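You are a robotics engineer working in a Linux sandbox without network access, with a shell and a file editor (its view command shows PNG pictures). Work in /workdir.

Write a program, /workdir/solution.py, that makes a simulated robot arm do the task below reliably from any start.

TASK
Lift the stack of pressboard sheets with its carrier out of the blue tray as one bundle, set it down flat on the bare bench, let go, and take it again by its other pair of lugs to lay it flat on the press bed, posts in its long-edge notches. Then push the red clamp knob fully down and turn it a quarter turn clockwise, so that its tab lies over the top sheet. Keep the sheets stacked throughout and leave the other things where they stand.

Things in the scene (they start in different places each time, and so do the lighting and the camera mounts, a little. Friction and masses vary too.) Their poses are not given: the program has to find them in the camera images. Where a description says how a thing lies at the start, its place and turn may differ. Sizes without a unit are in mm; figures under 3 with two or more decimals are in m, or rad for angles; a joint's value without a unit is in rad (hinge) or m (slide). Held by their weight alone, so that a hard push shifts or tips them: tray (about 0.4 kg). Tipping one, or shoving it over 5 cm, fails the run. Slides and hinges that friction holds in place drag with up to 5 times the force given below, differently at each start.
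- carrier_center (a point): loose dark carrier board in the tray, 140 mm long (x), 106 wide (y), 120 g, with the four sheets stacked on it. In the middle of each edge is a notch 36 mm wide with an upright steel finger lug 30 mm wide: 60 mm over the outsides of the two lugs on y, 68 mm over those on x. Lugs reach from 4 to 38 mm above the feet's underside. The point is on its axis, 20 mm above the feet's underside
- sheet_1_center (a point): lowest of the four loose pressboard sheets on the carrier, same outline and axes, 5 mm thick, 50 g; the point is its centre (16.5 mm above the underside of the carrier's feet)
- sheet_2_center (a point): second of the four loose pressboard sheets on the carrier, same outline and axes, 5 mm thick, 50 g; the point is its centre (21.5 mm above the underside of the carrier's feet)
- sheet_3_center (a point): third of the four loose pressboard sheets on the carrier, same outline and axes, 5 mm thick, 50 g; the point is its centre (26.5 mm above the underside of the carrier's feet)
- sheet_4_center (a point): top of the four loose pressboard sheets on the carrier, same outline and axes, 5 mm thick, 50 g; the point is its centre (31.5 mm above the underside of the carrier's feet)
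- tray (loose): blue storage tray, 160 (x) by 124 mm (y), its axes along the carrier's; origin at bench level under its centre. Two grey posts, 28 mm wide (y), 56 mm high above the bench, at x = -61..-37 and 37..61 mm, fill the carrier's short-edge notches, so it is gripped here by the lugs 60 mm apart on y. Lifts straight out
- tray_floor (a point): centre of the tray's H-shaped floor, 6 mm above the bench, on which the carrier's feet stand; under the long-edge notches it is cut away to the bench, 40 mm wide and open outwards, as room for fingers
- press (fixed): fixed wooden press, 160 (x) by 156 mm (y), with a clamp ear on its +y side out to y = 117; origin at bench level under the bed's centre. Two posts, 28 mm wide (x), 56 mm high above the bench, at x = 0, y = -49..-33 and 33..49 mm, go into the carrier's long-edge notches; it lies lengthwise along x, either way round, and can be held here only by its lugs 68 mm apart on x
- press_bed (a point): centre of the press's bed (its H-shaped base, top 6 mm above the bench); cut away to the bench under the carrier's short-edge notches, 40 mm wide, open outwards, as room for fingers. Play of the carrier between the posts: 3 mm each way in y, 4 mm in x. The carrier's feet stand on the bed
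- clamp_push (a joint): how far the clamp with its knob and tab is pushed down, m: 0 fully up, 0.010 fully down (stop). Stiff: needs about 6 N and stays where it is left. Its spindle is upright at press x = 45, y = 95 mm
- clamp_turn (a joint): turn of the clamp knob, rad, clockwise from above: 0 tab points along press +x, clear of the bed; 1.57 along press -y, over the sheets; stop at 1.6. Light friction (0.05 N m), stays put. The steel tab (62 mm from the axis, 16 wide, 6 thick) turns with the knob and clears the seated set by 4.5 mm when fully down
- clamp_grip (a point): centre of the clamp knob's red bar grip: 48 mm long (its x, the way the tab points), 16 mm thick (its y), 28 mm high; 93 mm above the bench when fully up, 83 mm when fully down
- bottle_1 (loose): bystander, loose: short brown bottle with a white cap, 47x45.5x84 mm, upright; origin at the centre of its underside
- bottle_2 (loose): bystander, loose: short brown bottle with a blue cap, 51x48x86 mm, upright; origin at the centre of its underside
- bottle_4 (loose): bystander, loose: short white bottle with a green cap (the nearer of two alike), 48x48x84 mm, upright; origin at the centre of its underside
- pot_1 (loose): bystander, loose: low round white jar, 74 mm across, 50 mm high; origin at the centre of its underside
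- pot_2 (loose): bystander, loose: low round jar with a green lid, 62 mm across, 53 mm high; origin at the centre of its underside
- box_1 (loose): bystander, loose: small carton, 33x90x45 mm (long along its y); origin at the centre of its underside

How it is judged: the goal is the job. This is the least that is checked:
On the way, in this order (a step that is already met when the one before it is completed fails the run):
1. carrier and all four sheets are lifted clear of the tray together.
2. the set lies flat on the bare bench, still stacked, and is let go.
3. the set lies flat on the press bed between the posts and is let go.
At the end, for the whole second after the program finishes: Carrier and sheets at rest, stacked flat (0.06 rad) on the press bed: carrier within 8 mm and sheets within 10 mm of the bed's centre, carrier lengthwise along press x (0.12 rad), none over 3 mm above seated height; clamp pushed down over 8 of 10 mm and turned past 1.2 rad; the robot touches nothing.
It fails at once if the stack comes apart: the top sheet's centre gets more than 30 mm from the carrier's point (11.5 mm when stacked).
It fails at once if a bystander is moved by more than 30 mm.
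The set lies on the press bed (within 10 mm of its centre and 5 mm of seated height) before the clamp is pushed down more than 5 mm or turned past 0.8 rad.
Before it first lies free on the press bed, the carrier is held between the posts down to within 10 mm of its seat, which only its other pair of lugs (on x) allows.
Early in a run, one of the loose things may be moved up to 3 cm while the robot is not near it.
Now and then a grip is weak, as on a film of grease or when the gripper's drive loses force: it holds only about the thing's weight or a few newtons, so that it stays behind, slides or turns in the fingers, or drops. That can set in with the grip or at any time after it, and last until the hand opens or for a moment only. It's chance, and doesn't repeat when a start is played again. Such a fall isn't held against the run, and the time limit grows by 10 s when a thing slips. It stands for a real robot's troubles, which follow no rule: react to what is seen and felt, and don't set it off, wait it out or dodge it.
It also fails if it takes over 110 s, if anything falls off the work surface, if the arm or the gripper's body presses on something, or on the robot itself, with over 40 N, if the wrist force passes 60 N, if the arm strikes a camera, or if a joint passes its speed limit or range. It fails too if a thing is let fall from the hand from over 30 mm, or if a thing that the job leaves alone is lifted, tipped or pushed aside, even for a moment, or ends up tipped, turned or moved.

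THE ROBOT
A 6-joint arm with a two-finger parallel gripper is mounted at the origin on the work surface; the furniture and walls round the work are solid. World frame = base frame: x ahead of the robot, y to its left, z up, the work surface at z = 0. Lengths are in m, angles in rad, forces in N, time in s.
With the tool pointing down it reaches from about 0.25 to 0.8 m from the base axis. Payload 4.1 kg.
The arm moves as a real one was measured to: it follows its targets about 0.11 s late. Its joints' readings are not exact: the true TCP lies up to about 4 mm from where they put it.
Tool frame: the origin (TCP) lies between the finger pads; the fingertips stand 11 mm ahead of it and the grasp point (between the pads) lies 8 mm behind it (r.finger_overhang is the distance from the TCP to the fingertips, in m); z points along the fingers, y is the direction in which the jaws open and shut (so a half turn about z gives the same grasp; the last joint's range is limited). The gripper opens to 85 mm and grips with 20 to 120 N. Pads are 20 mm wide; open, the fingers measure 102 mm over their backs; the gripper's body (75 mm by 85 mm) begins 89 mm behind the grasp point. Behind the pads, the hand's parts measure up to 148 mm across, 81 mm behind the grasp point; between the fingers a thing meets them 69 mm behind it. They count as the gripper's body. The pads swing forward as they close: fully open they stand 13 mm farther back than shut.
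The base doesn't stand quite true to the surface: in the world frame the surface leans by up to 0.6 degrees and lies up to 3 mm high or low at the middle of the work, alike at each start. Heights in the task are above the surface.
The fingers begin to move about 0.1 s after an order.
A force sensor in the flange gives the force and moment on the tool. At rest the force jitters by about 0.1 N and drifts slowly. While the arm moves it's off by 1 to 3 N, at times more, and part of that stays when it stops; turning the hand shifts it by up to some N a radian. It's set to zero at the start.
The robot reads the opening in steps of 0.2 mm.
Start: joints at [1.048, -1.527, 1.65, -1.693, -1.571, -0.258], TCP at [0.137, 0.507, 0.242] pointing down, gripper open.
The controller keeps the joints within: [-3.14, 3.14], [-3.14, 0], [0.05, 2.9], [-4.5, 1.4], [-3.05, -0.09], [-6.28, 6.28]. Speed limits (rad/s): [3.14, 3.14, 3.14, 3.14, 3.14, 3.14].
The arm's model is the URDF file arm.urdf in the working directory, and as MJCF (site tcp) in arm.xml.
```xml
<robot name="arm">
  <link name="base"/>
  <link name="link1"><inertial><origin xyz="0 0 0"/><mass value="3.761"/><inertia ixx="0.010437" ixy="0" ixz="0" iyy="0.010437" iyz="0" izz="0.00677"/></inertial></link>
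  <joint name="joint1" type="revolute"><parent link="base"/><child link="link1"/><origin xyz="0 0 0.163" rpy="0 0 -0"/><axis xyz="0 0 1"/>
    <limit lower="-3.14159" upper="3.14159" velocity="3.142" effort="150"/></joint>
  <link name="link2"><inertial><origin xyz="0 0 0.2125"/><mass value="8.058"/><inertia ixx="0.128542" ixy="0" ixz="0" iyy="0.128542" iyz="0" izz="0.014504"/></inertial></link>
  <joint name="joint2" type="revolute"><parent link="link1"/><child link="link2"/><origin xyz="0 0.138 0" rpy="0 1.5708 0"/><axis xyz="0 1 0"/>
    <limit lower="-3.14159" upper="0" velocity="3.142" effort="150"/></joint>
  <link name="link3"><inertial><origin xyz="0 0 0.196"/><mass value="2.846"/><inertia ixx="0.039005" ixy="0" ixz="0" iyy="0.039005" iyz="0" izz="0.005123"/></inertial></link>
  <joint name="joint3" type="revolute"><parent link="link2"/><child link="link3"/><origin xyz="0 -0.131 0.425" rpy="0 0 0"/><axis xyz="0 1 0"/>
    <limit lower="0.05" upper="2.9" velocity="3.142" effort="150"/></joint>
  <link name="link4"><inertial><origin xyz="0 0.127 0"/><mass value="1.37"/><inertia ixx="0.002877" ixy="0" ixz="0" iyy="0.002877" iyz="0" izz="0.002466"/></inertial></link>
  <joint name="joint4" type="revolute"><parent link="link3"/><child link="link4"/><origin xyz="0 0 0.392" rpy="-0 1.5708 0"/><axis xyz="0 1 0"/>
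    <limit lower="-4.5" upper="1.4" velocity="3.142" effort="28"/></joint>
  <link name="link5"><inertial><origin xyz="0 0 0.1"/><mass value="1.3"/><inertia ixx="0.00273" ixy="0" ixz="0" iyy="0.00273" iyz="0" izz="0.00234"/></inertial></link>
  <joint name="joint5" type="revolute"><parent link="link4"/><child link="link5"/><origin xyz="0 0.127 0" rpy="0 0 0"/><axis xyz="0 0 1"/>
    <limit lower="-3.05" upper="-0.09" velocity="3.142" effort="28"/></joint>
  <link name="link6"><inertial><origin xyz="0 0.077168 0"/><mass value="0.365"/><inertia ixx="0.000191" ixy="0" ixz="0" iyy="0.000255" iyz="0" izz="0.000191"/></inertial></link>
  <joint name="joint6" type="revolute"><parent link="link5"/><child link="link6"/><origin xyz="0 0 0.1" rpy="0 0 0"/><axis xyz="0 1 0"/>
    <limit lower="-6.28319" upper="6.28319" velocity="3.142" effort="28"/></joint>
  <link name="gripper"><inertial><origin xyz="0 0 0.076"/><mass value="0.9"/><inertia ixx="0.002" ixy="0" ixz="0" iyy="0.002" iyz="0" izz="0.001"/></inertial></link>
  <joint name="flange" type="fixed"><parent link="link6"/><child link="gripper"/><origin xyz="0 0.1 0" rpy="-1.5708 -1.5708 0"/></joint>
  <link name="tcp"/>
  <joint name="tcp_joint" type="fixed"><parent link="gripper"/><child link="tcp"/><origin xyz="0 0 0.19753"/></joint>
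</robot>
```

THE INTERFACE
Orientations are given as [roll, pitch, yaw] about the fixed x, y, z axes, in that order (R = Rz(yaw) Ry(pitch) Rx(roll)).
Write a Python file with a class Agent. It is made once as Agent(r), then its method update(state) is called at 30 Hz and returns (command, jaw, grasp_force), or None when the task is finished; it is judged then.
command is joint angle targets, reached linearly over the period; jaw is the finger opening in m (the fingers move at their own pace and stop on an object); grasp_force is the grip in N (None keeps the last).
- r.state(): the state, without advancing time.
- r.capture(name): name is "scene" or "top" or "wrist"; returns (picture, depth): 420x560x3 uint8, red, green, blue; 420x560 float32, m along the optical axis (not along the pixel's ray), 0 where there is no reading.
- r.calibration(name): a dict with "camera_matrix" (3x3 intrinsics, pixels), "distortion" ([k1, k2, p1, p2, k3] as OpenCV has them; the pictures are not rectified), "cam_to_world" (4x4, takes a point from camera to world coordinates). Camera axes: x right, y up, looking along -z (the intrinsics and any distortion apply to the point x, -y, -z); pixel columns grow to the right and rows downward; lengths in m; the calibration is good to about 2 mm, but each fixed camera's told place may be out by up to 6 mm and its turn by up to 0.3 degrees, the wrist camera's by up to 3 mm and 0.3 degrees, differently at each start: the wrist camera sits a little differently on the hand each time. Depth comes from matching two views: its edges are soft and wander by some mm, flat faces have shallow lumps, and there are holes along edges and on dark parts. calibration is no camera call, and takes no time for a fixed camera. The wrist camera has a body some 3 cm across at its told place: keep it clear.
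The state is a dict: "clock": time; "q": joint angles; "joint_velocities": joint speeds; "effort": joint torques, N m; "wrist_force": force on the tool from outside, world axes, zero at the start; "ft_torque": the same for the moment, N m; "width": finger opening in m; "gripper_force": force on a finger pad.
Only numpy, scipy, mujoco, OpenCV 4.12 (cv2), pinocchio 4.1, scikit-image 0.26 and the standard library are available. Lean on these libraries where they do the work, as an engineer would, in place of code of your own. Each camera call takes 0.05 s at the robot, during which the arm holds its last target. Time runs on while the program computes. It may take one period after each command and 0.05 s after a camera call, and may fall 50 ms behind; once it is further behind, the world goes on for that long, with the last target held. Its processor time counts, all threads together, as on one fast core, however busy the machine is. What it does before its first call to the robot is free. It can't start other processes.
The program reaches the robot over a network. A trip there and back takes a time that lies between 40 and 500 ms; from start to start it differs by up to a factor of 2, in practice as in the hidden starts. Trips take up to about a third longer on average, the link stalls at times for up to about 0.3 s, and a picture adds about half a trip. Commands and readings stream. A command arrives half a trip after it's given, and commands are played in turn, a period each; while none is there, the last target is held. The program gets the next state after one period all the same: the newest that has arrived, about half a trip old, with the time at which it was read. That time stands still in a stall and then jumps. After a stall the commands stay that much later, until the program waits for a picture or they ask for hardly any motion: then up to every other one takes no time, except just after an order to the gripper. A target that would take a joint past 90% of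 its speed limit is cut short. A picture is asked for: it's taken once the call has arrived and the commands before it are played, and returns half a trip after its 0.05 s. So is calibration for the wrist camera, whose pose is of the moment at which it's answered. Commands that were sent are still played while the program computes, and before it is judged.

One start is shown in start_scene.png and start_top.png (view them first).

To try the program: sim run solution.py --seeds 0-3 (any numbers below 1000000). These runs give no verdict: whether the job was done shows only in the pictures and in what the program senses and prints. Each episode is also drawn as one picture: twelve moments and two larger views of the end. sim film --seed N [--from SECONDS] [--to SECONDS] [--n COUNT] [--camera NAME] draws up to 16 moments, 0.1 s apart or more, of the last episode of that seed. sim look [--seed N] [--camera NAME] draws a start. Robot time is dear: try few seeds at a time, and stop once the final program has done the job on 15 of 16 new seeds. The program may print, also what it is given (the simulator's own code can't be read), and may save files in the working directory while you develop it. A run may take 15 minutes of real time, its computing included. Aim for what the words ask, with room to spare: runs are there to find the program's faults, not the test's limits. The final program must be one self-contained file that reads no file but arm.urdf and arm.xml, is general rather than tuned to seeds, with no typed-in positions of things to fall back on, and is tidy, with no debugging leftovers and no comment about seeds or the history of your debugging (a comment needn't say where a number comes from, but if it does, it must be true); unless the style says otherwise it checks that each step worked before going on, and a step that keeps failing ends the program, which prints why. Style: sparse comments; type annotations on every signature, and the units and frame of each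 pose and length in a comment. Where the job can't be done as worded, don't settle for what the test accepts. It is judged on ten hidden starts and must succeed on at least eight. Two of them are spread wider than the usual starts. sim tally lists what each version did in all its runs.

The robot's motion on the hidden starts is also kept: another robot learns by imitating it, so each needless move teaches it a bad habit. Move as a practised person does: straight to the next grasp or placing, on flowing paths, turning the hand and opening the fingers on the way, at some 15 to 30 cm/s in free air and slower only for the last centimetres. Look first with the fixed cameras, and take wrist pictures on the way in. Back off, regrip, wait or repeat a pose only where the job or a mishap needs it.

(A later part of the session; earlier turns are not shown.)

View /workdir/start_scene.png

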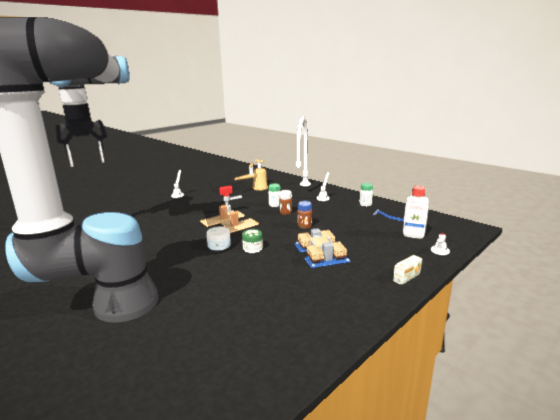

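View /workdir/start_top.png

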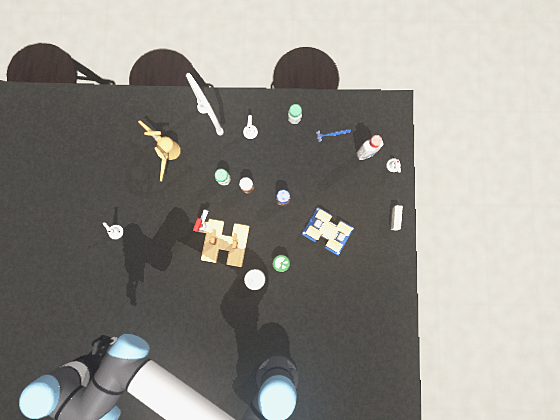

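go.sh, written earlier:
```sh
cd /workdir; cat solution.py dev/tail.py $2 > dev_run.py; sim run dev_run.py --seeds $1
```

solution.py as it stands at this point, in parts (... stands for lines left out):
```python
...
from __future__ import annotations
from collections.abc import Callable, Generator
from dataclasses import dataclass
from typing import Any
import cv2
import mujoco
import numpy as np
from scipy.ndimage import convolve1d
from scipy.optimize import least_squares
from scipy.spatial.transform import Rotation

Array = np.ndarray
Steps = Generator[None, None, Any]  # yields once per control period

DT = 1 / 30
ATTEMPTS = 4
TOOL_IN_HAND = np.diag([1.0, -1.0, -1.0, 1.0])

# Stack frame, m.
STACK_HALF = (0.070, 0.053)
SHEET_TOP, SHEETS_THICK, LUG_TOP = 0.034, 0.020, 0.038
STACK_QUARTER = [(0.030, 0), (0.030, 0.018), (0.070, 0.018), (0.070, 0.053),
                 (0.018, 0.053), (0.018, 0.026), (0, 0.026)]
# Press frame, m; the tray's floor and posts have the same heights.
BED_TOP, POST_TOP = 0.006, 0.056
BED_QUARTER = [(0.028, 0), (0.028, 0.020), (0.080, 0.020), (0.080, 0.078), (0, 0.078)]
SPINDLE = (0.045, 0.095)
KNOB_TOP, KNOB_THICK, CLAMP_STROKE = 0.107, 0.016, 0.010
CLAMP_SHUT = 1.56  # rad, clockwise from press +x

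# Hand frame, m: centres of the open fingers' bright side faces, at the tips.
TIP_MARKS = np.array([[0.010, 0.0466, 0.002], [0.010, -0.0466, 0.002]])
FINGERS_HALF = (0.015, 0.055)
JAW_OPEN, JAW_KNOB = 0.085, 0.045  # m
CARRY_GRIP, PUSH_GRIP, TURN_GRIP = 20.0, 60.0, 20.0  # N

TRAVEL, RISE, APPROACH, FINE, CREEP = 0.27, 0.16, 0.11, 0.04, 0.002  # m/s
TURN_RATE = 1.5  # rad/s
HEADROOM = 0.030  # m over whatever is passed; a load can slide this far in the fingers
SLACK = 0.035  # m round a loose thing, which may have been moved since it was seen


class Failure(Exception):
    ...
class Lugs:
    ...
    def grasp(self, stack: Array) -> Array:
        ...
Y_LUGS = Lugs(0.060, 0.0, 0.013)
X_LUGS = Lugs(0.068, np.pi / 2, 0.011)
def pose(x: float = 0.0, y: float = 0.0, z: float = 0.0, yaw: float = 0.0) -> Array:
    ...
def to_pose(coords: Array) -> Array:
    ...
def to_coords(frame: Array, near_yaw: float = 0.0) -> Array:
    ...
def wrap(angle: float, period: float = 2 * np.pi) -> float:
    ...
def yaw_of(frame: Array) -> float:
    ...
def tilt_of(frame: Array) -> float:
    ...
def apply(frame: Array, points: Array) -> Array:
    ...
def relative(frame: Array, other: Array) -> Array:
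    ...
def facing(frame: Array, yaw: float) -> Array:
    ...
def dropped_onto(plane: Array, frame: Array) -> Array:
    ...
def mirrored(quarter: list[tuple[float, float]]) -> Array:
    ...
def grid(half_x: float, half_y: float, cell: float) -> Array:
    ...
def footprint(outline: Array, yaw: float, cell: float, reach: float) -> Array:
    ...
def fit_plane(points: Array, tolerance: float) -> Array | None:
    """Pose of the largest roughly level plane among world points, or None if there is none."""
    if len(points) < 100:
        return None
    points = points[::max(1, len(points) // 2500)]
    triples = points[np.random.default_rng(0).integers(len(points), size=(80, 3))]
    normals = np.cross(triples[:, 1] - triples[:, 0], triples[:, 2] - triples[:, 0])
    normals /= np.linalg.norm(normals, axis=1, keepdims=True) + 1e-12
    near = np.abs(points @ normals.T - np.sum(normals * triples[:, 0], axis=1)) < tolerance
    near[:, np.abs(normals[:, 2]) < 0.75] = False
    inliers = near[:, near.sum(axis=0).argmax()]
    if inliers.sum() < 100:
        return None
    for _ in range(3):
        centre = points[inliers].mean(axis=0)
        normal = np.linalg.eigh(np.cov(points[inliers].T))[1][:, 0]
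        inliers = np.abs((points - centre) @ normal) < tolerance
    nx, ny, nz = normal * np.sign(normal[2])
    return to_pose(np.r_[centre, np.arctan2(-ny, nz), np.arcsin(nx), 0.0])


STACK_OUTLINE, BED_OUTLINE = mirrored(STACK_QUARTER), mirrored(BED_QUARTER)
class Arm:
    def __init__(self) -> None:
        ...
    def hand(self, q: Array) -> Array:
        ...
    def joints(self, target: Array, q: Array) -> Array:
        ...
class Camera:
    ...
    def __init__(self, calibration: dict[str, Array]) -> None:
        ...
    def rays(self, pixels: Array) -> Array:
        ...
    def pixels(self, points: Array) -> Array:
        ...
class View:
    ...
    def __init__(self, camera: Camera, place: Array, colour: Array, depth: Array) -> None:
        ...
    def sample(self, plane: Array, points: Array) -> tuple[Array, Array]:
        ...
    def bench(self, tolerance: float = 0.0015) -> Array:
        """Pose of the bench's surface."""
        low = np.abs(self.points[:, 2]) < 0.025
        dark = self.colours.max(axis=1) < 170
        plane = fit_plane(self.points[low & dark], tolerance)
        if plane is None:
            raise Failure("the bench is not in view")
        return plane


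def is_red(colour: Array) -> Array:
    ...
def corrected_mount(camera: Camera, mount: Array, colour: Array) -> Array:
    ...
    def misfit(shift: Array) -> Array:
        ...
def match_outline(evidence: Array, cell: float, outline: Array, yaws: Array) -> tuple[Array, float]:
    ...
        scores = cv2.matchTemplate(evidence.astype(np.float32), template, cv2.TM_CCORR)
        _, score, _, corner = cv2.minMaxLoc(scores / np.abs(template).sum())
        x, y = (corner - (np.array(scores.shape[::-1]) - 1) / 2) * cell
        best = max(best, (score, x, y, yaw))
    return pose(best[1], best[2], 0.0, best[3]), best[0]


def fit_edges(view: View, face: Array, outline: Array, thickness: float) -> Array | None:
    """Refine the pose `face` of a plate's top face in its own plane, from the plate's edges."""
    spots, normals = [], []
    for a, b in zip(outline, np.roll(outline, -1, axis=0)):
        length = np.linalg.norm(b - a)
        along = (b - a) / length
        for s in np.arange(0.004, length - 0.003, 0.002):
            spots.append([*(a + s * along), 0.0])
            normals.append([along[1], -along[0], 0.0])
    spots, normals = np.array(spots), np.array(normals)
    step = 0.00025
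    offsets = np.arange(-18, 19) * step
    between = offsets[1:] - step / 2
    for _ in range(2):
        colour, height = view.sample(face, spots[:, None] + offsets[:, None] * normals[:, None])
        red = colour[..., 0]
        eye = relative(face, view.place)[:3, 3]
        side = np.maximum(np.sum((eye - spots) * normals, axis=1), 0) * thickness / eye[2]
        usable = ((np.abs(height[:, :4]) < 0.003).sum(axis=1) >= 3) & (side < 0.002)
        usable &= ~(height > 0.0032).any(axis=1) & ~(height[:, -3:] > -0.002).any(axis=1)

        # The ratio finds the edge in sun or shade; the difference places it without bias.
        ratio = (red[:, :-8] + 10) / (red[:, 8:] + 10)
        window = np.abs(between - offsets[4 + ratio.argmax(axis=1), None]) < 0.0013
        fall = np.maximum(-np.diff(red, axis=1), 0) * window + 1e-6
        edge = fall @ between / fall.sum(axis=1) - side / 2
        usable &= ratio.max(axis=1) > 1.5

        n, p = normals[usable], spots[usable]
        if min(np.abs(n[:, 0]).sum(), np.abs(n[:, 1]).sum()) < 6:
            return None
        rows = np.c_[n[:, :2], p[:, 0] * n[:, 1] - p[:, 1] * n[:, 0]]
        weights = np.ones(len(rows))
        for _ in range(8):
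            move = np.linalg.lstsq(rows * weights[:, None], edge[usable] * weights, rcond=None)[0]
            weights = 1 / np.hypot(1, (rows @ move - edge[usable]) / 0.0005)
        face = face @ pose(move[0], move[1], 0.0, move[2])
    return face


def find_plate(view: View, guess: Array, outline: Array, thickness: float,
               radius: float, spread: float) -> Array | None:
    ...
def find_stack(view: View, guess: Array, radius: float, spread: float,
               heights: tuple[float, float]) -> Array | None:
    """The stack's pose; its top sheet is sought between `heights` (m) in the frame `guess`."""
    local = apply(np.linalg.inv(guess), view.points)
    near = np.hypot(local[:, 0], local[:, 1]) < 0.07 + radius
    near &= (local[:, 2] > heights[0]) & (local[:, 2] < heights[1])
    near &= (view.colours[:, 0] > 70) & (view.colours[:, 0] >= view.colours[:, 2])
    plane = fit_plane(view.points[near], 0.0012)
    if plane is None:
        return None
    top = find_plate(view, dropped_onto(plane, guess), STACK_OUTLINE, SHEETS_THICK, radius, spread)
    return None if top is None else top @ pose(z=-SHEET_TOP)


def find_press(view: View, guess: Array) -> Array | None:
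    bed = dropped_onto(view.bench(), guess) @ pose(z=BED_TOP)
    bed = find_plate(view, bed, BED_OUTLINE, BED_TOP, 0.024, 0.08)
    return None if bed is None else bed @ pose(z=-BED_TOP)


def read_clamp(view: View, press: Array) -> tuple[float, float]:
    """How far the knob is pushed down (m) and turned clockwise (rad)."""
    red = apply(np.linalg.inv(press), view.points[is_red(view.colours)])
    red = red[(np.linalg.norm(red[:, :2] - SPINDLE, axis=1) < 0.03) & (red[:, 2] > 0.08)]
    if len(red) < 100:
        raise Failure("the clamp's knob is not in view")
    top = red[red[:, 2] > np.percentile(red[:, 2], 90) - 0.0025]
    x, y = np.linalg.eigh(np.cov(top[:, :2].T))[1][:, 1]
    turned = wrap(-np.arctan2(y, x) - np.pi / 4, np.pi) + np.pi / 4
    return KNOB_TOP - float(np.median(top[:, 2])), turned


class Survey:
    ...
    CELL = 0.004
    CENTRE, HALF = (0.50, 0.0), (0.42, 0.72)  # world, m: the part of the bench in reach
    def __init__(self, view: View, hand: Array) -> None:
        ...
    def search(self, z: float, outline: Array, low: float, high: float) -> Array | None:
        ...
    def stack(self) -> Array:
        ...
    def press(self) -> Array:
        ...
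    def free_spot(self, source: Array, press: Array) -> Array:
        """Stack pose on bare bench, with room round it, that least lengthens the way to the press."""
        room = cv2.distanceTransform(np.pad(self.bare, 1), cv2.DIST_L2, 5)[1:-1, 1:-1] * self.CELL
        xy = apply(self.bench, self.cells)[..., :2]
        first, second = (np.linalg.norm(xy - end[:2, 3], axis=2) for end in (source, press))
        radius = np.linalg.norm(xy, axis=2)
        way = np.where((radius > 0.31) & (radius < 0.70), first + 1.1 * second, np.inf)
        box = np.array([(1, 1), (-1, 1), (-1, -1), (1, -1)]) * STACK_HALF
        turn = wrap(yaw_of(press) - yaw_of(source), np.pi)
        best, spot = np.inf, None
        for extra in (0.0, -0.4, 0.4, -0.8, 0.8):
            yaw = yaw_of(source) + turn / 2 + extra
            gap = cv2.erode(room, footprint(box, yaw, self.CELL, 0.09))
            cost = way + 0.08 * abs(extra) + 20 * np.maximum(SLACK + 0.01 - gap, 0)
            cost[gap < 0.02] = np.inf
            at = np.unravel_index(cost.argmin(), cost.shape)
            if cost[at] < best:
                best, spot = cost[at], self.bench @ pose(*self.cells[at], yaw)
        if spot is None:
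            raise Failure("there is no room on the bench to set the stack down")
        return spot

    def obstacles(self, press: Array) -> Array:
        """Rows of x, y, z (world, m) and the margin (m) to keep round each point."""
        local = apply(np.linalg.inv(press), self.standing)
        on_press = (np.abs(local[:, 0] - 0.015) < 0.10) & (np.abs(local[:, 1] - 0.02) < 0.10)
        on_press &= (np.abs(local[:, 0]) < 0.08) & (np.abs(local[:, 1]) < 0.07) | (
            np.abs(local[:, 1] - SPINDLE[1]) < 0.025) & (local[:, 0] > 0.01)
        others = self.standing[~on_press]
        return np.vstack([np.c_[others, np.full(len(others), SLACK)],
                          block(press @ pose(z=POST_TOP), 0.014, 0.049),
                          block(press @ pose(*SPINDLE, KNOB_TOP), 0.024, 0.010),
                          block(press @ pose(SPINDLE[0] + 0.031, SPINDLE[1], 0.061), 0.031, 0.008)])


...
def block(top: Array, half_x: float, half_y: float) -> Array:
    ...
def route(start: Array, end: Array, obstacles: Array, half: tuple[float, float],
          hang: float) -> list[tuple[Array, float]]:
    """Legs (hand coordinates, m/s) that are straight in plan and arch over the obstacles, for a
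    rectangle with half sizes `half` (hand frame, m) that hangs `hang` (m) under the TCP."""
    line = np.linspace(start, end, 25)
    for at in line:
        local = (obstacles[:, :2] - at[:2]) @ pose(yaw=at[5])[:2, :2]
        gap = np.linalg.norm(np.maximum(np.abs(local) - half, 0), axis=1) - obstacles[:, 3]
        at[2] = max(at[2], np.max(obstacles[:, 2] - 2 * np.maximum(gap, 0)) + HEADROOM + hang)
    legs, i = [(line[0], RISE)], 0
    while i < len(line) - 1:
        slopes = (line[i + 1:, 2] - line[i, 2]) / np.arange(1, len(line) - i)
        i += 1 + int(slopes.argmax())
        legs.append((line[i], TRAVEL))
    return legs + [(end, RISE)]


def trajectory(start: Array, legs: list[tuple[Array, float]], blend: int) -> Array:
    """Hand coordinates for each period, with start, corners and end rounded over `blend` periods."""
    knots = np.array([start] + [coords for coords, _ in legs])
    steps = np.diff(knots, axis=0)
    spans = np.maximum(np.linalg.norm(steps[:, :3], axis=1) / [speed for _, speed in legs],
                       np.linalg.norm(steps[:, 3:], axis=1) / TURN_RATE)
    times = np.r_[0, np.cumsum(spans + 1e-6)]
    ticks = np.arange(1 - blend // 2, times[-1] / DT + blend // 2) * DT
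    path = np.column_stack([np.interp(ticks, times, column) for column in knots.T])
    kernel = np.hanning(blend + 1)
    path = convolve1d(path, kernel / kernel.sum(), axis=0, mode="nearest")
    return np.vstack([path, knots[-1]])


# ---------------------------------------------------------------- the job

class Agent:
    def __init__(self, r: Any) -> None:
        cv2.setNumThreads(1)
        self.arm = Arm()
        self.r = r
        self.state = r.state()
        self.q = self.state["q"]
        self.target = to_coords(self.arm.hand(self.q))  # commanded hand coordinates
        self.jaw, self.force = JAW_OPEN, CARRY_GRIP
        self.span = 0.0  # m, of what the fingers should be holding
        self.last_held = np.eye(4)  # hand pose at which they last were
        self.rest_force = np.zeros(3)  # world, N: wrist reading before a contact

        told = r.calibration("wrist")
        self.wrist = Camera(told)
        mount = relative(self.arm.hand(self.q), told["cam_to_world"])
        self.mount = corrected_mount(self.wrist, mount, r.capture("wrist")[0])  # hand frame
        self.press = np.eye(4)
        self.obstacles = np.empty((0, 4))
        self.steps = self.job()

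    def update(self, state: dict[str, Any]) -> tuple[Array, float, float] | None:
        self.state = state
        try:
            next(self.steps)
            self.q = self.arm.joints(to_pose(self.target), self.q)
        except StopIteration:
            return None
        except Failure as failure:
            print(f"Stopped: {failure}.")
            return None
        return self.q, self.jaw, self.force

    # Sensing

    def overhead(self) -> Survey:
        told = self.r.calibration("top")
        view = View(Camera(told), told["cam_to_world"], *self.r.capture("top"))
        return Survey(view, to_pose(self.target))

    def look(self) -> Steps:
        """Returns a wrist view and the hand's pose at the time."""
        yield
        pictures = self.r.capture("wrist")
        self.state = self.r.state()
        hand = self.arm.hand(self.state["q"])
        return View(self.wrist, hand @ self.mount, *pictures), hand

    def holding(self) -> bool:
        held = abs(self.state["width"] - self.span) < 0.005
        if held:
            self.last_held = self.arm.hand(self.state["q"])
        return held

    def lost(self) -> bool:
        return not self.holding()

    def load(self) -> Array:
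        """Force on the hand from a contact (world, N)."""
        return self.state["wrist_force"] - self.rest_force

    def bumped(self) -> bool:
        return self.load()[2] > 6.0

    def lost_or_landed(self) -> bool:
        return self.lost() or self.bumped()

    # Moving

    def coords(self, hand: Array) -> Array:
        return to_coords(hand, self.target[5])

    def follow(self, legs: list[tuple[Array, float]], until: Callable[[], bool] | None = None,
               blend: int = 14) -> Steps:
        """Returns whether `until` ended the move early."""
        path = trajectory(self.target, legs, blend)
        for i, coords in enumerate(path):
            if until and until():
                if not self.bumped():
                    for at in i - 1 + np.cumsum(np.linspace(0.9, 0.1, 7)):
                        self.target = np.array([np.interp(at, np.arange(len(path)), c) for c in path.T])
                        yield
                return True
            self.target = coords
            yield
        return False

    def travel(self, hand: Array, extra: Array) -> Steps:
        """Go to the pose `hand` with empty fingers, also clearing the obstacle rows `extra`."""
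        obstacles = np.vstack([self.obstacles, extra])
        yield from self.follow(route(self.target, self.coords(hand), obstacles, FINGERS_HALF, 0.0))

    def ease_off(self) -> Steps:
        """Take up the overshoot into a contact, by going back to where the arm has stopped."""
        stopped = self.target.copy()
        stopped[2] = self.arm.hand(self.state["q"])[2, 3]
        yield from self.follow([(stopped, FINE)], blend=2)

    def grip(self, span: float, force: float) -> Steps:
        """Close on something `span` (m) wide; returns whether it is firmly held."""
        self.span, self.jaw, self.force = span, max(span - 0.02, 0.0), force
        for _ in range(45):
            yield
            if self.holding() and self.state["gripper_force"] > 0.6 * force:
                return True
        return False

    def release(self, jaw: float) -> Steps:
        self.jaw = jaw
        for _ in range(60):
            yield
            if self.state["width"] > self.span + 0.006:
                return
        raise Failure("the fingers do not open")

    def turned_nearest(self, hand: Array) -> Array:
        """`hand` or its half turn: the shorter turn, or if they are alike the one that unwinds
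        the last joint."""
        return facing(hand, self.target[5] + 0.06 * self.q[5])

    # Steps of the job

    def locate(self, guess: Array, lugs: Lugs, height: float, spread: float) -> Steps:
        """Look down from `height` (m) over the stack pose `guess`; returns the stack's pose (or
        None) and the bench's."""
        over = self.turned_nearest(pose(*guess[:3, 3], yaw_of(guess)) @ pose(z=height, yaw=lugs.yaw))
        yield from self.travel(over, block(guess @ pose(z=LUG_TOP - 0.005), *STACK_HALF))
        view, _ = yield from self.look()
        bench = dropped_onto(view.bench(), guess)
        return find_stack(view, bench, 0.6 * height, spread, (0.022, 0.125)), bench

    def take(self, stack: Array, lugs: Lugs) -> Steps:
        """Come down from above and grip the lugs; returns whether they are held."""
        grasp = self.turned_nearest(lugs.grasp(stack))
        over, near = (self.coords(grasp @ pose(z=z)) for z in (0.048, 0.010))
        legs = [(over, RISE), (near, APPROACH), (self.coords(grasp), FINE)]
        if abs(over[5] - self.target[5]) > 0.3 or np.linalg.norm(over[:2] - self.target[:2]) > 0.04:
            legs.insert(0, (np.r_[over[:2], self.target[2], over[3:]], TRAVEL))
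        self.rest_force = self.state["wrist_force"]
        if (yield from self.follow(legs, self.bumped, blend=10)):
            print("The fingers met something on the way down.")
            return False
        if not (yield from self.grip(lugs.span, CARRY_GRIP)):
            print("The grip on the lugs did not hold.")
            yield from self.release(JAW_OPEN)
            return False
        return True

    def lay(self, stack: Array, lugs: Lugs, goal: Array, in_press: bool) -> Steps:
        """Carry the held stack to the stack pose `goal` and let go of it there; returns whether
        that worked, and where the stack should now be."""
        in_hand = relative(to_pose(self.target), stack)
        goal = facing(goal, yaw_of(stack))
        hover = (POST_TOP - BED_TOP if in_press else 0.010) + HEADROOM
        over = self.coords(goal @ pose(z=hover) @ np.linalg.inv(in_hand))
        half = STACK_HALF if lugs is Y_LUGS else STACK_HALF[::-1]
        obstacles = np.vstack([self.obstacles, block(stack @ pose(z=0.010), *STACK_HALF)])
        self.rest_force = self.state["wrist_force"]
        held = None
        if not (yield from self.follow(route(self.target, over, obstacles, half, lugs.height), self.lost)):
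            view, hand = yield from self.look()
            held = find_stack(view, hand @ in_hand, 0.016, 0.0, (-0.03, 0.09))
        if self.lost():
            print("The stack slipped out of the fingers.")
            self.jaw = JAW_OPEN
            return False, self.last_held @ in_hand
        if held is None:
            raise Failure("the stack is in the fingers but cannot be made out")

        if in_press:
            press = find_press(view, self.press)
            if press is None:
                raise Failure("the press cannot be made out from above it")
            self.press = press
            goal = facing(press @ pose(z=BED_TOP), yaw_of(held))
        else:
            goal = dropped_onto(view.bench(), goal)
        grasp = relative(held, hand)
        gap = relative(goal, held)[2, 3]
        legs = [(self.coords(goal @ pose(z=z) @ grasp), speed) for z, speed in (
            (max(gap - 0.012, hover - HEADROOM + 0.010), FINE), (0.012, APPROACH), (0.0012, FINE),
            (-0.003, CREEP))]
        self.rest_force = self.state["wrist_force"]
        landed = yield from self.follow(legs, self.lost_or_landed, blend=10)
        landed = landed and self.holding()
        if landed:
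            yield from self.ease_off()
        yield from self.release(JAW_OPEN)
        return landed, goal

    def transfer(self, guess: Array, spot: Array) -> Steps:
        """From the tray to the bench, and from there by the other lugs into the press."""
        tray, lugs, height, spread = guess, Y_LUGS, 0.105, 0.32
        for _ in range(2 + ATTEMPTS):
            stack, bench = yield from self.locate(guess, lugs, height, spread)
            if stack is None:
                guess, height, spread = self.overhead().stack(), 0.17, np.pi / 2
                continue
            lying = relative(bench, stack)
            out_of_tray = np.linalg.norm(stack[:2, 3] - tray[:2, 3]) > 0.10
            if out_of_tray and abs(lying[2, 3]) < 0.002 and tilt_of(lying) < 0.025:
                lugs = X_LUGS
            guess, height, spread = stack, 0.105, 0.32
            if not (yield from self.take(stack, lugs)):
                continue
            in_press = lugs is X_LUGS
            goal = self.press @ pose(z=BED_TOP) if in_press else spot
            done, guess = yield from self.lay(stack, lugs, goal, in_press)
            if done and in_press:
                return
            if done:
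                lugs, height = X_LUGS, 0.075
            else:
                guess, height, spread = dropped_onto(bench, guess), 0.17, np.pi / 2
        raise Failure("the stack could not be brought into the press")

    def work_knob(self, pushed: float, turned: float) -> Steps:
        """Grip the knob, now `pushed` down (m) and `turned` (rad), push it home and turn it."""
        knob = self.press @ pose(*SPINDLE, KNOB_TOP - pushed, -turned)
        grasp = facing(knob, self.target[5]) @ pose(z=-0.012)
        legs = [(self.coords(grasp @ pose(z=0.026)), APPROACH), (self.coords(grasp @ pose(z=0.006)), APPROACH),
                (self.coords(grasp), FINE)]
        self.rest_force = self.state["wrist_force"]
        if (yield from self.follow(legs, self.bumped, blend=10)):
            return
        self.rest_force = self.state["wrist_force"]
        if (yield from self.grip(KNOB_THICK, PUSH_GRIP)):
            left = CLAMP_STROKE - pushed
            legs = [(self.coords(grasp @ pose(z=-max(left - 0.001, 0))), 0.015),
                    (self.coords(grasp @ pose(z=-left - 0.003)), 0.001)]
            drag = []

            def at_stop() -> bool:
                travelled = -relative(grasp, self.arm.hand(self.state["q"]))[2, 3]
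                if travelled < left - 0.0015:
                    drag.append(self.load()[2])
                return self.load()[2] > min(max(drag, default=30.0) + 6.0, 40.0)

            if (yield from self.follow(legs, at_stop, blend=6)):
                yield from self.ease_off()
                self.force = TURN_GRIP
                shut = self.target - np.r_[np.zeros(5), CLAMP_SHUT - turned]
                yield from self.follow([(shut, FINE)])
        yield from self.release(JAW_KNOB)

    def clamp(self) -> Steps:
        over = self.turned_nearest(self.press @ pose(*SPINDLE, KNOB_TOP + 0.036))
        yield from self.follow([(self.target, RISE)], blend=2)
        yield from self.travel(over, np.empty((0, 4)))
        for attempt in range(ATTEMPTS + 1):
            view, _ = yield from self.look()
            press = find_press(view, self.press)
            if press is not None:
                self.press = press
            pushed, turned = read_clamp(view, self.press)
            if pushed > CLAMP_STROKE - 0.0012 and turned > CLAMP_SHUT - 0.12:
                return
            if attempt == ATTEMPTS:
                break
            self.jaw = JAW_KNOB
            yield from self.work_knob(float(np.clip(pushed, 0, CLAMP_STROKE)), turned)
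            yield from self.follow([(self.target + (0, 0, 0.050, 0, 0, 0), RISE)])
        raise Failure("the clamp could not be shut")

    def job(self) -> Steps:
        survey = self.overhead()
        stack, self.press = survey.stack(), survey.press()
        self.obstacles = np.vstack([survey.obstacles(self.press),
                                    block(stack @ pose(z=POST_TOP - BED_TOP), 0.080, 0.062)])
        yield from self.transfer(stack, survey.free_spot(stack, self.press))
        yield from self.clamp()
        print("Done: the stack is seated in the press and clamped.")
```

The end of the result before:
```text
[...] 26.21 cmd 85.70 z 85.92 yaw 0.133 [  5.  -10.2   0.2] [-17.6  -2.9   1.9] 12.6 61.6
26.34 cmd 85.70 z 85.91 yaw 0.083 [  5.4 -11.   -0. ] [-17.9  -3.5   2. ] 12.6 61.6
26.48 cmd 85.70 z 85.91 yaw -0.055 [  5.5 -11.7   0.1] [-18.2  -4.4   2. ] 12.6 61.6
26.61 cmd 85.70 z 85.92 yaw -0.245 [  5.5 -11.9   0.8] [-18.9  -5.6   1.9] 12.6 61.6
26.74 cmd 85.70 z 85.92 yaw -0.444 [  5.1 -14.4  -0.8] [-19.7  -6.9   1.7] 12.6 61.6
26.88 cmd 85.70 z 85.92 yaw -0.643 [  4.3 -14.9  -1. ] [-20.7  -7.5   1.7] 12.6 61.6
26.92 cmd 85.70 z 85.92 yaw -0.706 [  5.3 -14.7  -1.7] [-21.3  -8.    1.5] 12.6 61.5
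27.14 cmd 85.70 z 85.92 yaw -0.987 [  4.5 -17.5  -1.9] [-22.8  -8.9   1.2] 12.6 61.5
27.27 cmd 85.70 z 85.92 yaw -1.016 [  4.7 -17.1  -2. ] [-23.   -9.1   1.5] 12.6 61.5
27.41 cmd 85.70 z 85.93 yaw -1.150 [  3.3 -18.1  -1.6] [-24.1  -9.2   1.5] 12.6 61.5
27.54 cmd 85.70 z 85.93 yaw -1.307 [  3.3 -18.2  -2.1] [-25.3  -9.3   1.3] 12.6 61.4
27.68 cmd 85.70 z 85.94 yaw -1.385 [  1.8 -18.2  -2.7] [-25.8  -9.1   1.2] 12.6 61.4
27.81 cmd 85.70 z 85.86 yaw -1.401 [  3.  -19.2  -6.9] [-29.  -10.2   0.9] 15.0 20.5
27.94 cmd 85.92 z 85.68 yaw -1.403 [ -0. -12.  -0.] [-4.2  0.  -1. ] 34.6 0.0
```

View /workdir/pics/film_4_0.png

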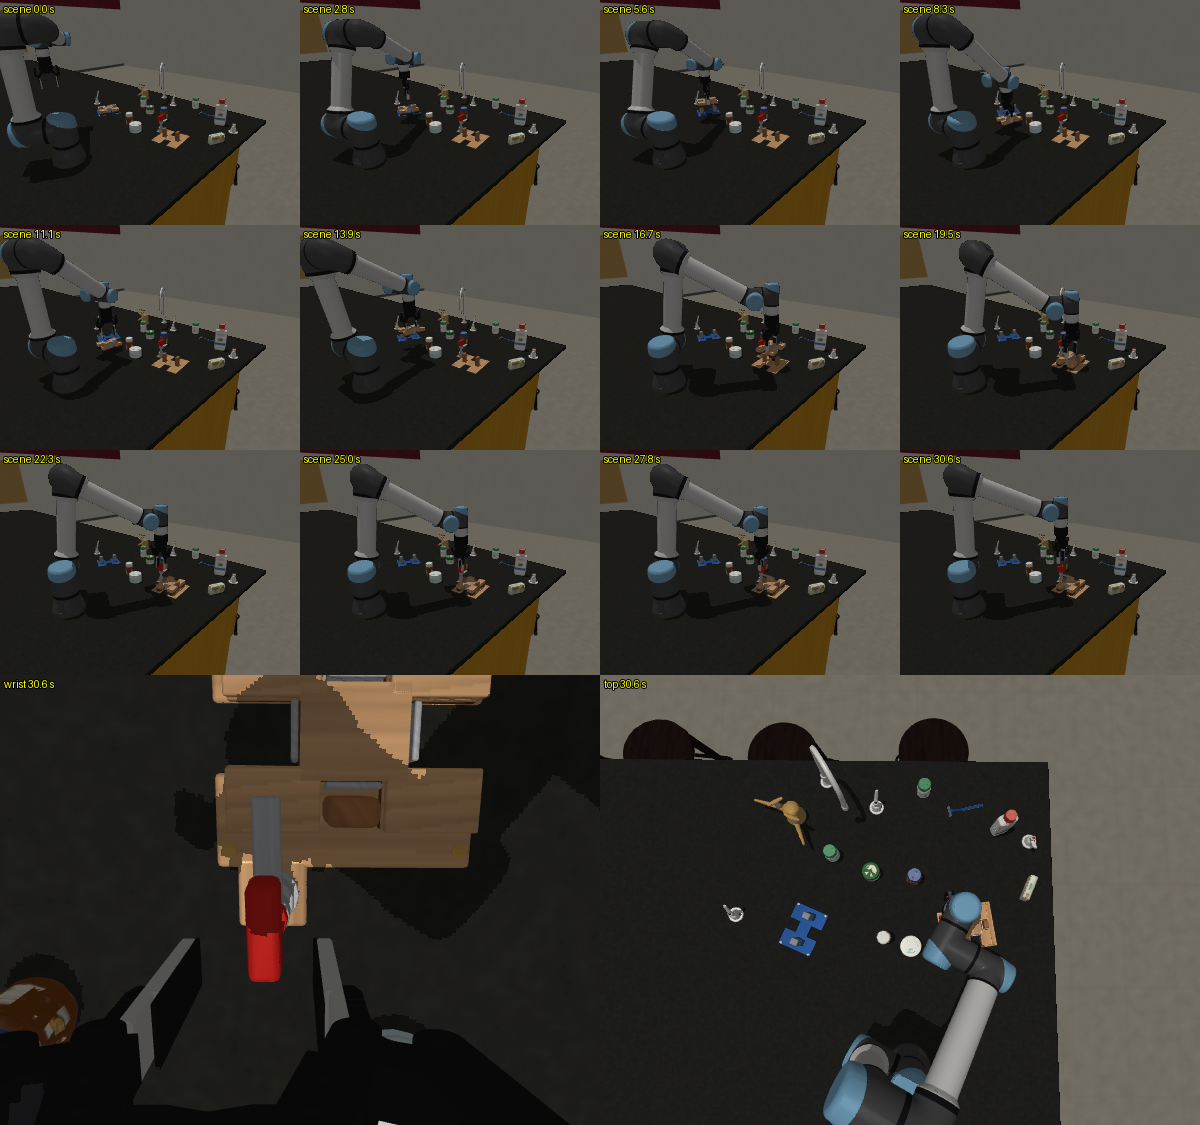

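```bash
cd /workdir; cat > dev/edit1.py <<'E'
s=open('solution.py').read()
def rep(a,b):
    global s
    assert s.count(a)==1,a
    s=s.replace(a,b)
rep("CARRY_GRIP, PUSH_GRIP, TURN_GRIP = 20.0, 60.0, 20.0  # N","CARRY_GRIP, KNOB_GRIP = 20.0, 60.0  # N; a light grip gives way before a knock gets hard")
rep("0.27, 0.16, 0.11, 0.04, 0.002  # m/s","0.27, 0.18, 0.15, 0.04, 0.0025  # m/s")
rep("""        low = np.abs(self.points[:, 2]) < 0.025
        dark = self.colours.max(axis=1) < 170
""","""        low = np.abs(self.points[:, 2]) < 0.025
        brightness = self.colours.max(axis=1)
        dark = brightness < max(130, np.percentile(brightness, 50) + 25)
""")
rep("thickness: float) -> Array | None:\n    \"\"\"Refine the pose `face` of a plate's top face in its own plane, from the plate's edges.\"\"\"",
    "thickness: float) -> Array:\n    \"\"\"Refine the pose `face` of a plate's top face in its own plane, if enough edge shows.\"\"\"")
rep("""< 6:
            return None
""","""< 6:
            break
""")
rep("(view.colours[:, 0] > 70) & (view.colours[:, 0] >= view.colours[:, 2])","(view.colours[:, 0] > 60) & (view.colours[:, 0] + 10.0 > view.colours[:, 2])")
rep("    red = apply(np.linalg.inv(press), view.points","    press = dropped_onto(view.bench(), press)\n    red = apply(np.linalg.inv(press), view.points")
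rep("def read_clamp(",'''def is_seated(view: View, press: Array) -> bool:
    seat = dropped_onto(view.bench(), press) @ pose(z=BED_TOP)
    stack = find_stack(view, seat, 0.016, 0.0, (0.02, 0.09))
    if stack is None:
        return False
    off = relative(seat, stack)
    return np.linalg.norm(off[:2, 3]) < 0.007 and abs(off[2, 3]) < 0.0025 and tilt_of(off) < 0.03


def read_clamp(''')
rep("SLACK + 0.01 - gap","SLACK + 0.015 - gap")
rep("""        local = apply(np.linalg.inv(press), self.standing)
        on_press = (np.abs(local[:, 0] - 0.015) < 0.10) & (np.abs(local[:, 1] - 0.02) < 0.10)
        on_press &= (np.abs(local[:, 0]) < 0.08) & (np.abs(local[:, 1]) < 0.07) | (
            np.abs(local[:, 1] - SPINDLE[1]) < 0.025) & (local[:, 0] > 0.01)
        others = self.standing[~on_press]
""","""        x, y, _ = apply(np.linalg.inv(press), self.standing).T
        on_bed = (np.abs(x) < 0.080) & (np.abs(y) < 0.078)
        on_clamp = (x > 0.010) & (x < 0.115) & (np.abs(y - SPINDLE[1]) < 0.025)
        others = self.standing[~on_bed & ~on_clamp]
""")
i=s.index("class Agent:")
s=s[:i]+'''class Agent:
    def __init__(self, r: Any) -> None:
        cv2.setNumThreads(1)
        self.arm = Arm()
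        self.r = r
        self.state = r.state()
        self.stalled = False
        self.q = self.state["q"]
        self.target = to_coords(self.arm.hand(self.q))  # commanded hand coordinates
        self.jaw, self.force = JAW_OPEN, CARRY_GRIP
        self.span = 0.0  # m, of what the fingers should be holding
        self.last_held = np.eye(4)  # hand pose at which they last held it
        self.rest_force = 0.0  # N, upward wrist reading before a contact
        self.press = np.eye(4)
        self.obstacles = np.empty((0, 4))

        told = r.calibration("wrist")
        self.wrist = Camera(told)
        mount = relative(self.hand(), told["cam_to_world"])
        self.mount = corrected_mount(self.wrist, mount, r.capture("wrist")[0])  # hand frame
        self.steps = self.job()

    def update(self, state: dict[str, Any]) -> tuple[Array, float, float] | None:
        self.stalled = state["clock"] == self.state["clock"]
        self.state = state
        try:
            next(self.steps)
            self.q = self.arm.joints(to_pose(self.target), self.q)
        except StopIteration:
            return None
        except Failure as failure:
            print(f"Stopped: {failure}.")
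            return None
        return self.q, self.jaw, self.force

    # Sensing

    def hand(self) -> Array:
        return self.arm.hand(self.state["q"])

    def overhead(self) -> Survey:
        told = self.r.calibration("top")
        return Survey(View(Camera(told), told["cam_to_world"], *self.r.capture("top")), self.hand())

    def look(self) -> Steps:
        """Returns a wrist view."""
        yield
        pictures = self.r.capture("wrist")
        self.state = self.r.state()
        return View(self.wrist, self.hand() @ self.mount, *pictures)

    def lost(self) -> bool:
        if abs(self.state["width"] - self.span) > 0.006:
            return True
        self.last_held = self.hand()
        return False

    def tare(self) -> None:
        self.rest_force = self.state["wrist_force"][2]

    def load(self) -> float:
        """Upward force on the hand (N) since the last tare."""
        return self.state["wrist_force"][2] - self.rest_force

    def bumped(self) -> bool:
        return self.load() > 12.0

    # Moving

    def coords(self, hand: Array) -> Array:
        return to_coords(hand, self.target[5])

    def turned_nearest(self, hand: Array) -> Array:
        """The pose `hand` or its half turn: the shorter turn, or if they are alike the one that
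        unwinds the last joint."""
        return facing(hand, self.target[5] + 0.06 * self.q[5])

    def follow(self, legs: Legs, until: Callable[[], bool] | None = None, blend: int = 14) -> Steps:
        """Returns whether `until` ended the move early."""
        path = trajectory(self.target, legs, blend)
        for i, coords in enumerate(path):
            creeping = np.linalg.norm(coords - self.target) < 2 * CREEP * DT
            while until and creeping and self.stalled:
                yield
            if until and until():
                if not creeping and not self.bumped():
                    for at in i - 1 + np.cumsum(np.linspace(0.9, 0.1, 7)):  # brake along the path
                        self.target = np.array([np.interp(at, range(len(path)), c) for c in path.T])
                        yield
                return True
            self.target = coords
            yield
        return False

    def descend(self, hand: Array, stages: list[tuple[float, float]],
                until: Callable[[], bool]) -> Steps:
        """Go through stages of height over the pose `hand` (m) and speed (m/s) until a condition."""
        self.tare()
        legs = [(self.coords(hand @ pose(z=z)), speed) for z, speed in stages]
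        return (yield from self.follow(legs, until, blend=10))

    def travel(self, hand: Array, stack: Array) -> Steps:
        """Go to the pose `hand` with empty fingers, clear of the stack at the pose `stack`."""
        obstacles = np.vstack([self.obstacles, block(stack @ pose(z=SHEET_TOP), *STACK_HALF)])
        yield from self.follow(route(self.target, self.coords(hand), obstacles, FINGERS_HALF, 0.0))

    def ease_off(self) -> None:
        """Aim for where a contact has stopped the arm, so that it presses no longer."""
        self.target[2] = min(max(self.target[2], self.hand()[2, 3]), self.target[2] + 0.003)

    def grip(self, span: float, force: float, jaw: float) -> Steps:
        """Close on something `span` (m) wide, and return whether it is firmly held. After a feeble
        grip the fingers open towards `jaw` (m) and try once more."""
        for _ in range(2):
            self.span, self.jaw, self.force = span, max(span - 0.02, 0.0), force
            began = self.state["clock"]
            while self.state["clock"] < began + 1.3:
                yield
                if not self.lost() and self.state["gripper_force"] > 0.6 * force:
                    return True
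            print("The grip is not firm.")
            yield from self.release(jaw)
        return False

    def release(self, jaw: float) -> Steps:
        self.jaw = jaw
        for _ in range(90):
            yield
            if self.state["width"] > self.span + 0.006:
                return
        raise Failure("the fingers do not open")

    # Steps of the job

    def locate(self, guess: Array, lugs: Lugs, height: float, spread: float) -> Steps:
        """Look down from `height` (m) over the stack pose `guess`, which may be turned by `spread`
        (rad); returns the stack's pose (or None) and the bench's."""
        over = pose(*guess[:3, 3], yaw_of(guess)) @ pose(z=height, yaw=lugs.yaw)
        yield from self.travel(self.turned_nearest(over), guess)
        view = yield from self.look()
        bench = dropped_onto(view.bench(), guess)
        return find_stack(view, bench, 0.6 * height, spread, (0.022, 0.125)), bench

    def take(self, stack: Array, lugs: Lugs) -> Steps:
        """Come down from above and grip the lugs; returns whether they are held."""
        grasp = self.turned_nearest(lugs.grasp(stack))
        off = relative(grasp, to_pose(self.target))
        stages = [(0.050, RISE), (0.010, APPROACH), (0.0, FINE)]
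        if abs(yaw_of(off)) > 0.35 or np.linalg.norm(off[:2, 3]) > 0.045:
            stages.insert(0, (max(off[2, 3], 0.070), TRAVEL))
        if (yield from self.descend(grasp, stages, self.bumped)):
            print("The fingers met something on the way down.")
            return False
        return (yield from self.grip(lugs.span, CARRY_GRIP, JAW_OPEN))

    def lower(self, held: Array, goal: Array, rim: float) -> Steps:
        """Lower the stack from the pose `held` until it is felt to stand, lining it up with the
        pose `goal` before it is `rim` (m) over it; returns how far short (m) it stopped."""
        end = goal @ relative(held, self.hand())

        def short() -> float:
            return relative(end, self.hand())[2, 3]

        def stopped() -> bool:
            return self.lost() or self.bumped() or (short() < 0.003 and self.load() > 5.0)

        lined_up = max(short() - 0.012, rim + 0.016)
        yield from self.descend(end, [(lined_up, APPROACH / 2), (0.010, APPROACH), (0.0008, FINE),
                                      (-0.003, CREEP)], stopped)
        self.ease_off()
        return short()

    def lay(self, stack: Array, lugs: Lugs, goal: Array, in_press: bool) -> Steps:
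        """Carry the held stack from the pose `stack` to `goal` and let go of it there; returns
        whether it was held all the way, and the pose at which it was left."""
        in_hand = relative(to_pose(self.target), stack)
        goal = facing(goal, yaw_of(stack))
        rim = POST_TOP - BED_TOP if in_press else 0.0
        over = self.coords(goal @ pose(z=max(rim, 0.010) + HEADROOM) @ np.linalg.inv(in_hand))
        half = STACK_HALF if lugs is Y_LUGS else STACK_HALF[::-1]
        obstacles = np.vstack([self.obstacles, block(stack @ pose(z=0.010), *STACK_HALF)])
        self.tare()
        for _ in range(ATTEMPTS):
            if (yield from self.follow(route(self.target, over, obstacles, half, lugs.height), self.lost)):
                break
            view = yield from self.look()
            if self.lost():
                break
            held = find_stack(view, self.hand() @ in_hand, 0.016, 0.0, (-0.03, 0.09))
            base = find_press(view, self.press) if in_press else view.bench()
            if held is None or base is None:
                print("The stack or its place cannot be made out.")
                continue
            if in_press:
                self.press = base
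                goal = facing(base @ pose(z=BED_TOP), yaw_of(held))
            else:
                goal = dropped_onto(base, held)
            short = yield from self.lower(held, goal, rim)
            if self.lost():
                break
            if in_press and short > rim - 0.015:
                print("The stack caught on a post.")
                continue
            yield from self.release(JAW_OPEN)
            return True, goal
        else:
            raise Failure("the stack could not be lined up with its place")
        print("The stack slipped out of the fingers.")
        self.jaw = JAW_OPEN
        return False, self.last_held @ in_hand

    def transfer(self, tray: Array, spot: Array) -> Steps:
        """Take the stack from the pose `tray` to `spot` on the bench, and by its other lugs into
        the press; returns a view from over the knob that shows it seated."""
        guess, lugs, benched = tray, Y_LUGS, False
        height, spread = 0.105, 0.32
        for _ in range(2 + ATTEMPTS):
            stack, bench = yield from self.locate(guess, lugs, height, spread)
            height, spread = 0.16, np.pi / 2  # for the next look, if this round goes wrong
            if stack is None:
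                print("The stack is not where it was expected.")
                guess = self.overhead().stack()
                continue
            lying = relative(bench, stack)
            if np.linalg.norm(stack[:2, 3] - tray[:2, 3]) < 0.06:
                posts = block(bench @ pose(*lying[:2, 3], POST_TOP, yaw_of(lying)), 0.080, 0.062)
                self.obstacles = np.vstack([self.obstacles, posts])
            elif abs(lying[2, 3]) < 0.002 and tilt_of(lying) < 0.025:
                benched = True
            guess, lugs = stack, X_LUGS if benched else Y_LUGS
            if not (yield from self.take(stack, lugs)):
                continue
            goal = self.press @ pose(z=BED_TOP) if benched else spot
            laid, guess = yield from self.lay(stack, lugs, goal, in_press=benched)
            if not laid:
                guess = dropped_onto(bench, guess)
            elif not benched:
                lugs, height, spread = X_LUGS, 0.075, 0.32
            else:
                over = self.press @ pose(*SPINDLE, KNOB_TOP + 0.036)
                yield from self.travel(self.turned_nearest(over), guess)
                view = yield from self.look()
                if is_seated(view, self.press):
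                    return view
                print("The stack is not seated in the press.")
        raise Failure("the stack could not be brought into the press")

    def push_home(self, grasp: Array, left: float) -> Steps:
        """Push the knob, held at the hand pose `grasp`, down the `left` (m) of its stroke; returns
        whether its stop was felt."""
        drags = []

        def at_stop() -> bool:
            if -relative(grasp, self.hand())[2, 3] < left - 0.0015:
                drags.append(self.load())
            return self.load() > min(max(drags, default=30.0) + 4.0, 38.0)

        legs = [(self.coords(grasp @ pose(z=-left + 0.0003)), 0.02),
                (self.coords(grasp @ pose(z=-left - 0.005)), CREEP)]
        felt = yield from self.follow(legs, at_stop, blend=6)
        self.ease_off()
        return felt

    def work_knob(self, pushed: float, turned: float) -> Steps:
        """Grip the knob, now `pushed` down (m) and `turned` (rad), push it home and turn it."""
        grasp = self.turned_nearest(self.press @ pose(*SPINDLE, KNOB_TOP - pushed - 0.012, -turned))
        self.jaw = JAW_KNOB
        if (yield from self.descend(grasp, [(0.030, APPROACH), (0.006, APPROACH), (0.0, FINE)], self.bumped)):
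            print("The fingers met something on the way down.")
            return
        self.tare()
        if not (yield from self.grip(KNOB_THICK, KNOB_GRIP, JAW_KNOB)):
            return
        if pushed > CLAMP_HOME or (yield from self.push_home(grasp, CLAMP_STROKE - pushed)):
            yield from self.follow([(self.target - (0, 0, 0, 0, 0, CLAMP_SHUT - turned), FINE)])
        yield from self.release(JAW_KNOB)

    def clamp(self, view: View) -> Steps:
        """Shut the clamp, starting from `view` taken from over its knob."""
        press = find_press(view, self.press)
        if press is not None:
            self.press = press
        pushed, turned = read_clamp(view, self.press)
        for _ in range(ATTEMPTS):
            yield from self.work_knob(pushed if pushed > 0.002 else 0.0, turned)
            yield from self.follow([(self.coords(self.press @ pose(
                *SPINDLE, KNOB_TOP + 0.030, self.target[5] - yaw_of(self.press))), RISE)])
            pushed, turned = read_clamp((yield from self.look()), self.press)
            if pushed > CLAMP_HOME and turned > CLAMP_SHUT - 0.12:
                return
            print(f"The clamp is {1000 * pushed:.1f} mm down and turned {turned:.2f} rad.")
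        raise Failure("the clamp could not be shut")

    def job(self) -> Steps:
        survey = self.overhead()
        stack, self.press = survey.stack(), survey.press()
        self.obstacles = survey.obstacles(self.press)
        view = yield from self.transfer(stack, survey.free_spot(stack, self.press))
        yield from self.clamp(view)
        print("Done: the stack is seated in the press and clamped.")
'''
rep("Steps = Generator","Legs = list[tuple[Array, float]]  # hand coordinates to pass, and the speed (m/s) towards each\nSteps = Generator")
rep("hang: float) -> list[tuple[Array, float]]:\n    \"\"\"Legs (hand coordinates, m/s) that","hang: float) -> Legs:\n    \"\"\"Legs that")
rep("legs: list[tuple[Array, float]], blend","legs: Legs, blend")
rep("CLAMP_SHUT = 1.56","CLAMP_HOME = 0.0092  # m, a seen depth beyond which the knob counts as fully down\nCLAMP_SHUT = 1.56")
open('solution.py','w').write(s)
E
python3 dev/edit1.py; sed -i 's/v,h=yield from super().look(\*a);REC\[.views.\].append((v.place,v.colour,v.depth,h,s.state));return v,h/v=yield from super().look(*a);REC["views"].append((v.place,v.colour,v.depth,s.hand(),s.state));return v/' dev/tail.py; bash dev/go.sh 1-4
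```

```text
seed 1: ran (27.43 s, 0.06 s of it while the program computed)
  peaks (forces smoothed over 0.04 s; joint_speed as a share of its limit): {'wrist_N': 36.51, 'joint_speed': 0.48}
  printed:
    4.44 find_stack [ 449.1 -191.3    6.2   10.6   -2.7  629.6] rel [  1.4 -12.8 -98.5   6.9  -8.5   4.7]
    8.80 find_stack [287.8 119.9  34.7  11.4   3.6 274.1] rel [  0.    0.3 -15.8  -0.2   0.9  -2.6]
    12.53 find_stack [288.1 120.5   3.5  11.4  -5.1 270. ] rel [  -0.     0.3  -74.6    8.     9.6 1566.2]
    16.09 find_stack [488.1 199.7  83.   13.7   2.8 -68. ] rel [   0.3    0.2  -11.8   -0.     2.  1574.4]
    16.09 find_press [496.8 195.9   3.5  13.4  -5.9 -62.5] rel [   4.4    9.4  -91.3    8.7    2.4 1579.9]
    20.43 find_stack [495.9 196.8   8.9  14.   -1.1 -56.5] rel [ -45.8  -94.1 -137.6    0.3    4.8    6.3]
    20.43 find_press [495.5 197.1   3.   14.7  -1.4 -57.7] rel [ -46.3  -93.9 -143.4    1.     4.5    5.1]
    20.43 read_clamp 2.3 mm 0.124 
    26.04 read_clamp 10.5 mm 1.552 
    Done: the stack is seated in the press and clamped.
    data/r_1799219206498.pkl
seed 2: ran (26.19 s, 0.12 s of it while the program computed)
  peaks (forces smoothed over 0.04 s; joint_speed as a share of its limit): {'wrist_N': 21.07, 'joint_speed': 0.53}
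  printed:
    3.28 find_stack [ 555.   330.4   10.3   14.3   -1.9 2699.9] rel [   2.2   -0.9 -111.2  -13.8   -4.3   -4.7]
    7.71 find_stack [ 523.2    4.2   46.4   11.3    1.6 1968.7] rel [  0.8   0.2 -13.4   1.6  -1.2  -1.3]
    11.47 find_stack [ 523.     5.1    1.6   10.8   -4.8 1965.1] rel [  -0.2    0.6  -74.8    8.1   -8.7 1566.8]
    15.29 find_stack [ 512.7 -262.1   89.4    9.8   -0.3 2837.9] rel [  -0.1   -0.2  -11.5   -0.3    1.4 1573.7]
    15.29 find_press [ 511.6 -265.5   -0.9    8.2   -5.9 -314.2] rel [   -4.7    -0.4  -101.8    -6.1     1.1 -1578.3]
    19.48 find_stack [ 510.9 -263.9    5.1    8.1   -4.1 -319.8] rel [ -46.2  -93.6 -137.    -0.7    1.6   -6. ]
    19.48 find_press [ 511.9 -263.3   -0.9    8.4   -4.  -317.4] rel [ -45.4  -92.8 -143.    -0.4    1.7   -3.6]
    19.48 read_clamp 1.0 mm 0.053 
    24.82 read_clamp 10.3 mm 1.567 
    Done: the stack is seated in the press and clamped.
    data/r_1799219198788.pkl
seed 3: ran (26.09 s, 0.07 s of it while the program computed)
  peaks (forces smoothed over 0.04 s; joint_speed as a share of its limit): {'wrist_N': 36.78, 'joint_speed': 0.48}
  printed:
    4.52 find_stack [ 500.8 -215.1    5.3   11.8   -4.2 3052.2] rel [    3.4     4.4  -111.9    12.1    -3.2 -3134.5]
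    8.31 find_stack [ 299.7 -148.1   46.5    5.7    3.9 2981.1] rel [   -0.3    -0.1   -13.5     0.2     1.3 -3138. ]
    11.86 find_stack [ 300.5 -147.     0.5    8.9   -7.5 2974.1] rel [   -0.7     0.5   -74.2     5.9    10.  -1578.6]
    15.61 find_stack [ 398.7  158.3   93.5    5.1    3.4 2915.1] rel [    0.1    -0.1   -11.5    -0.3     0.3 -1565.8]
    15.61 find_press [ 401.2  166.8    2.5   11.5   -6.4 -238.4] rel [  -8.4    0.8 -102.6    7.7    8.8 1563.9]
    19.68 find_stack [ 403.6  168.2    7.9   15.9   -0.9 -238.4] rel [ -42.9  -93.  -137.6    3.     6.3    0.8]
    19.68 find_press [ 400.8  168.3    1.9   16.    -2.1 -232.9] rel [ -45.7  -93.6 -143.6    3.3    5.2    6.3]
    19.68 read_clamp 1.3 mm 0.052 
    24.72 read_clamp 10.2 mm 1.564 
    Done: the stack is seated in the press and clamped.
    data/r_1799219197605.pkl
seed 4: ran (26.86 s, 0.12 s of it while the program computed)
  peaks (forces smoothed over 0.04 s; joint_speed as a share of its limit): {'wrist_N': 18.65, 'joint_speed': 0.53}
  printed:
    3.48 find_stack [ 587.2  313.     9.6   10.4   -0.4 2418.9] rel [ -6.4  -6.7 -99.6  -8.3  -6.3 -25.8]
    8.38 find_stack [ 507.4 -156.    33.6   11.     3.  2662.9] rel [  0.5   0.1 -13.5  -2.1   0.   -1.9]
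    11.94 find_stack [ 506.9 -155.2   -0.4   10.6   -2.3 2660. ] rel [   0.2    0.9  -74.4    2.9  -10.5 1567.5]
    15.61 find_stack [ 473.6 -387.3   77.4    7.6    4.5 2883.1] rel [  -0.6    0.3  -11.7    0.2    2.1 1568.9]
    15.61 find_press [ 484.7 -392.    -2.6    6.    -2.  -224.7] rel [   -3.1   -12.2   -91.6    -6.5     1.9 -1538.8]
    19.77 find_stack [ 484.9 -390.7    3.3   11.8   -2.7 -224.3] rel [ -45.2  -93.6 -137.1    5.7    0.6   -0.1]
    19.77 find_press [ 485.9 -389.4   -2.5   10.5   -3.5 -227.5] rel [ -44.4  -92.2 -143.     4.7   -0.4   -3.2]
    19.77 read_clamp 2.4 mm 0.115 
    25.47 read_clamp 10.4 mm 1.543 
    Done: the stack is seated in the press and clamped.
    data/r_1799219202406.pkl
seed 1 drawn, picture: /workdir/pics/film_8_1.png
seed 2 drawn, picture: /workdir/pics/film_8_2.png
seed 3 drawn, picture: /workdir/pics/film_8_3.png
seed 4 drawn, picture: /workdir/pics/film_8_4.png
4 run
```

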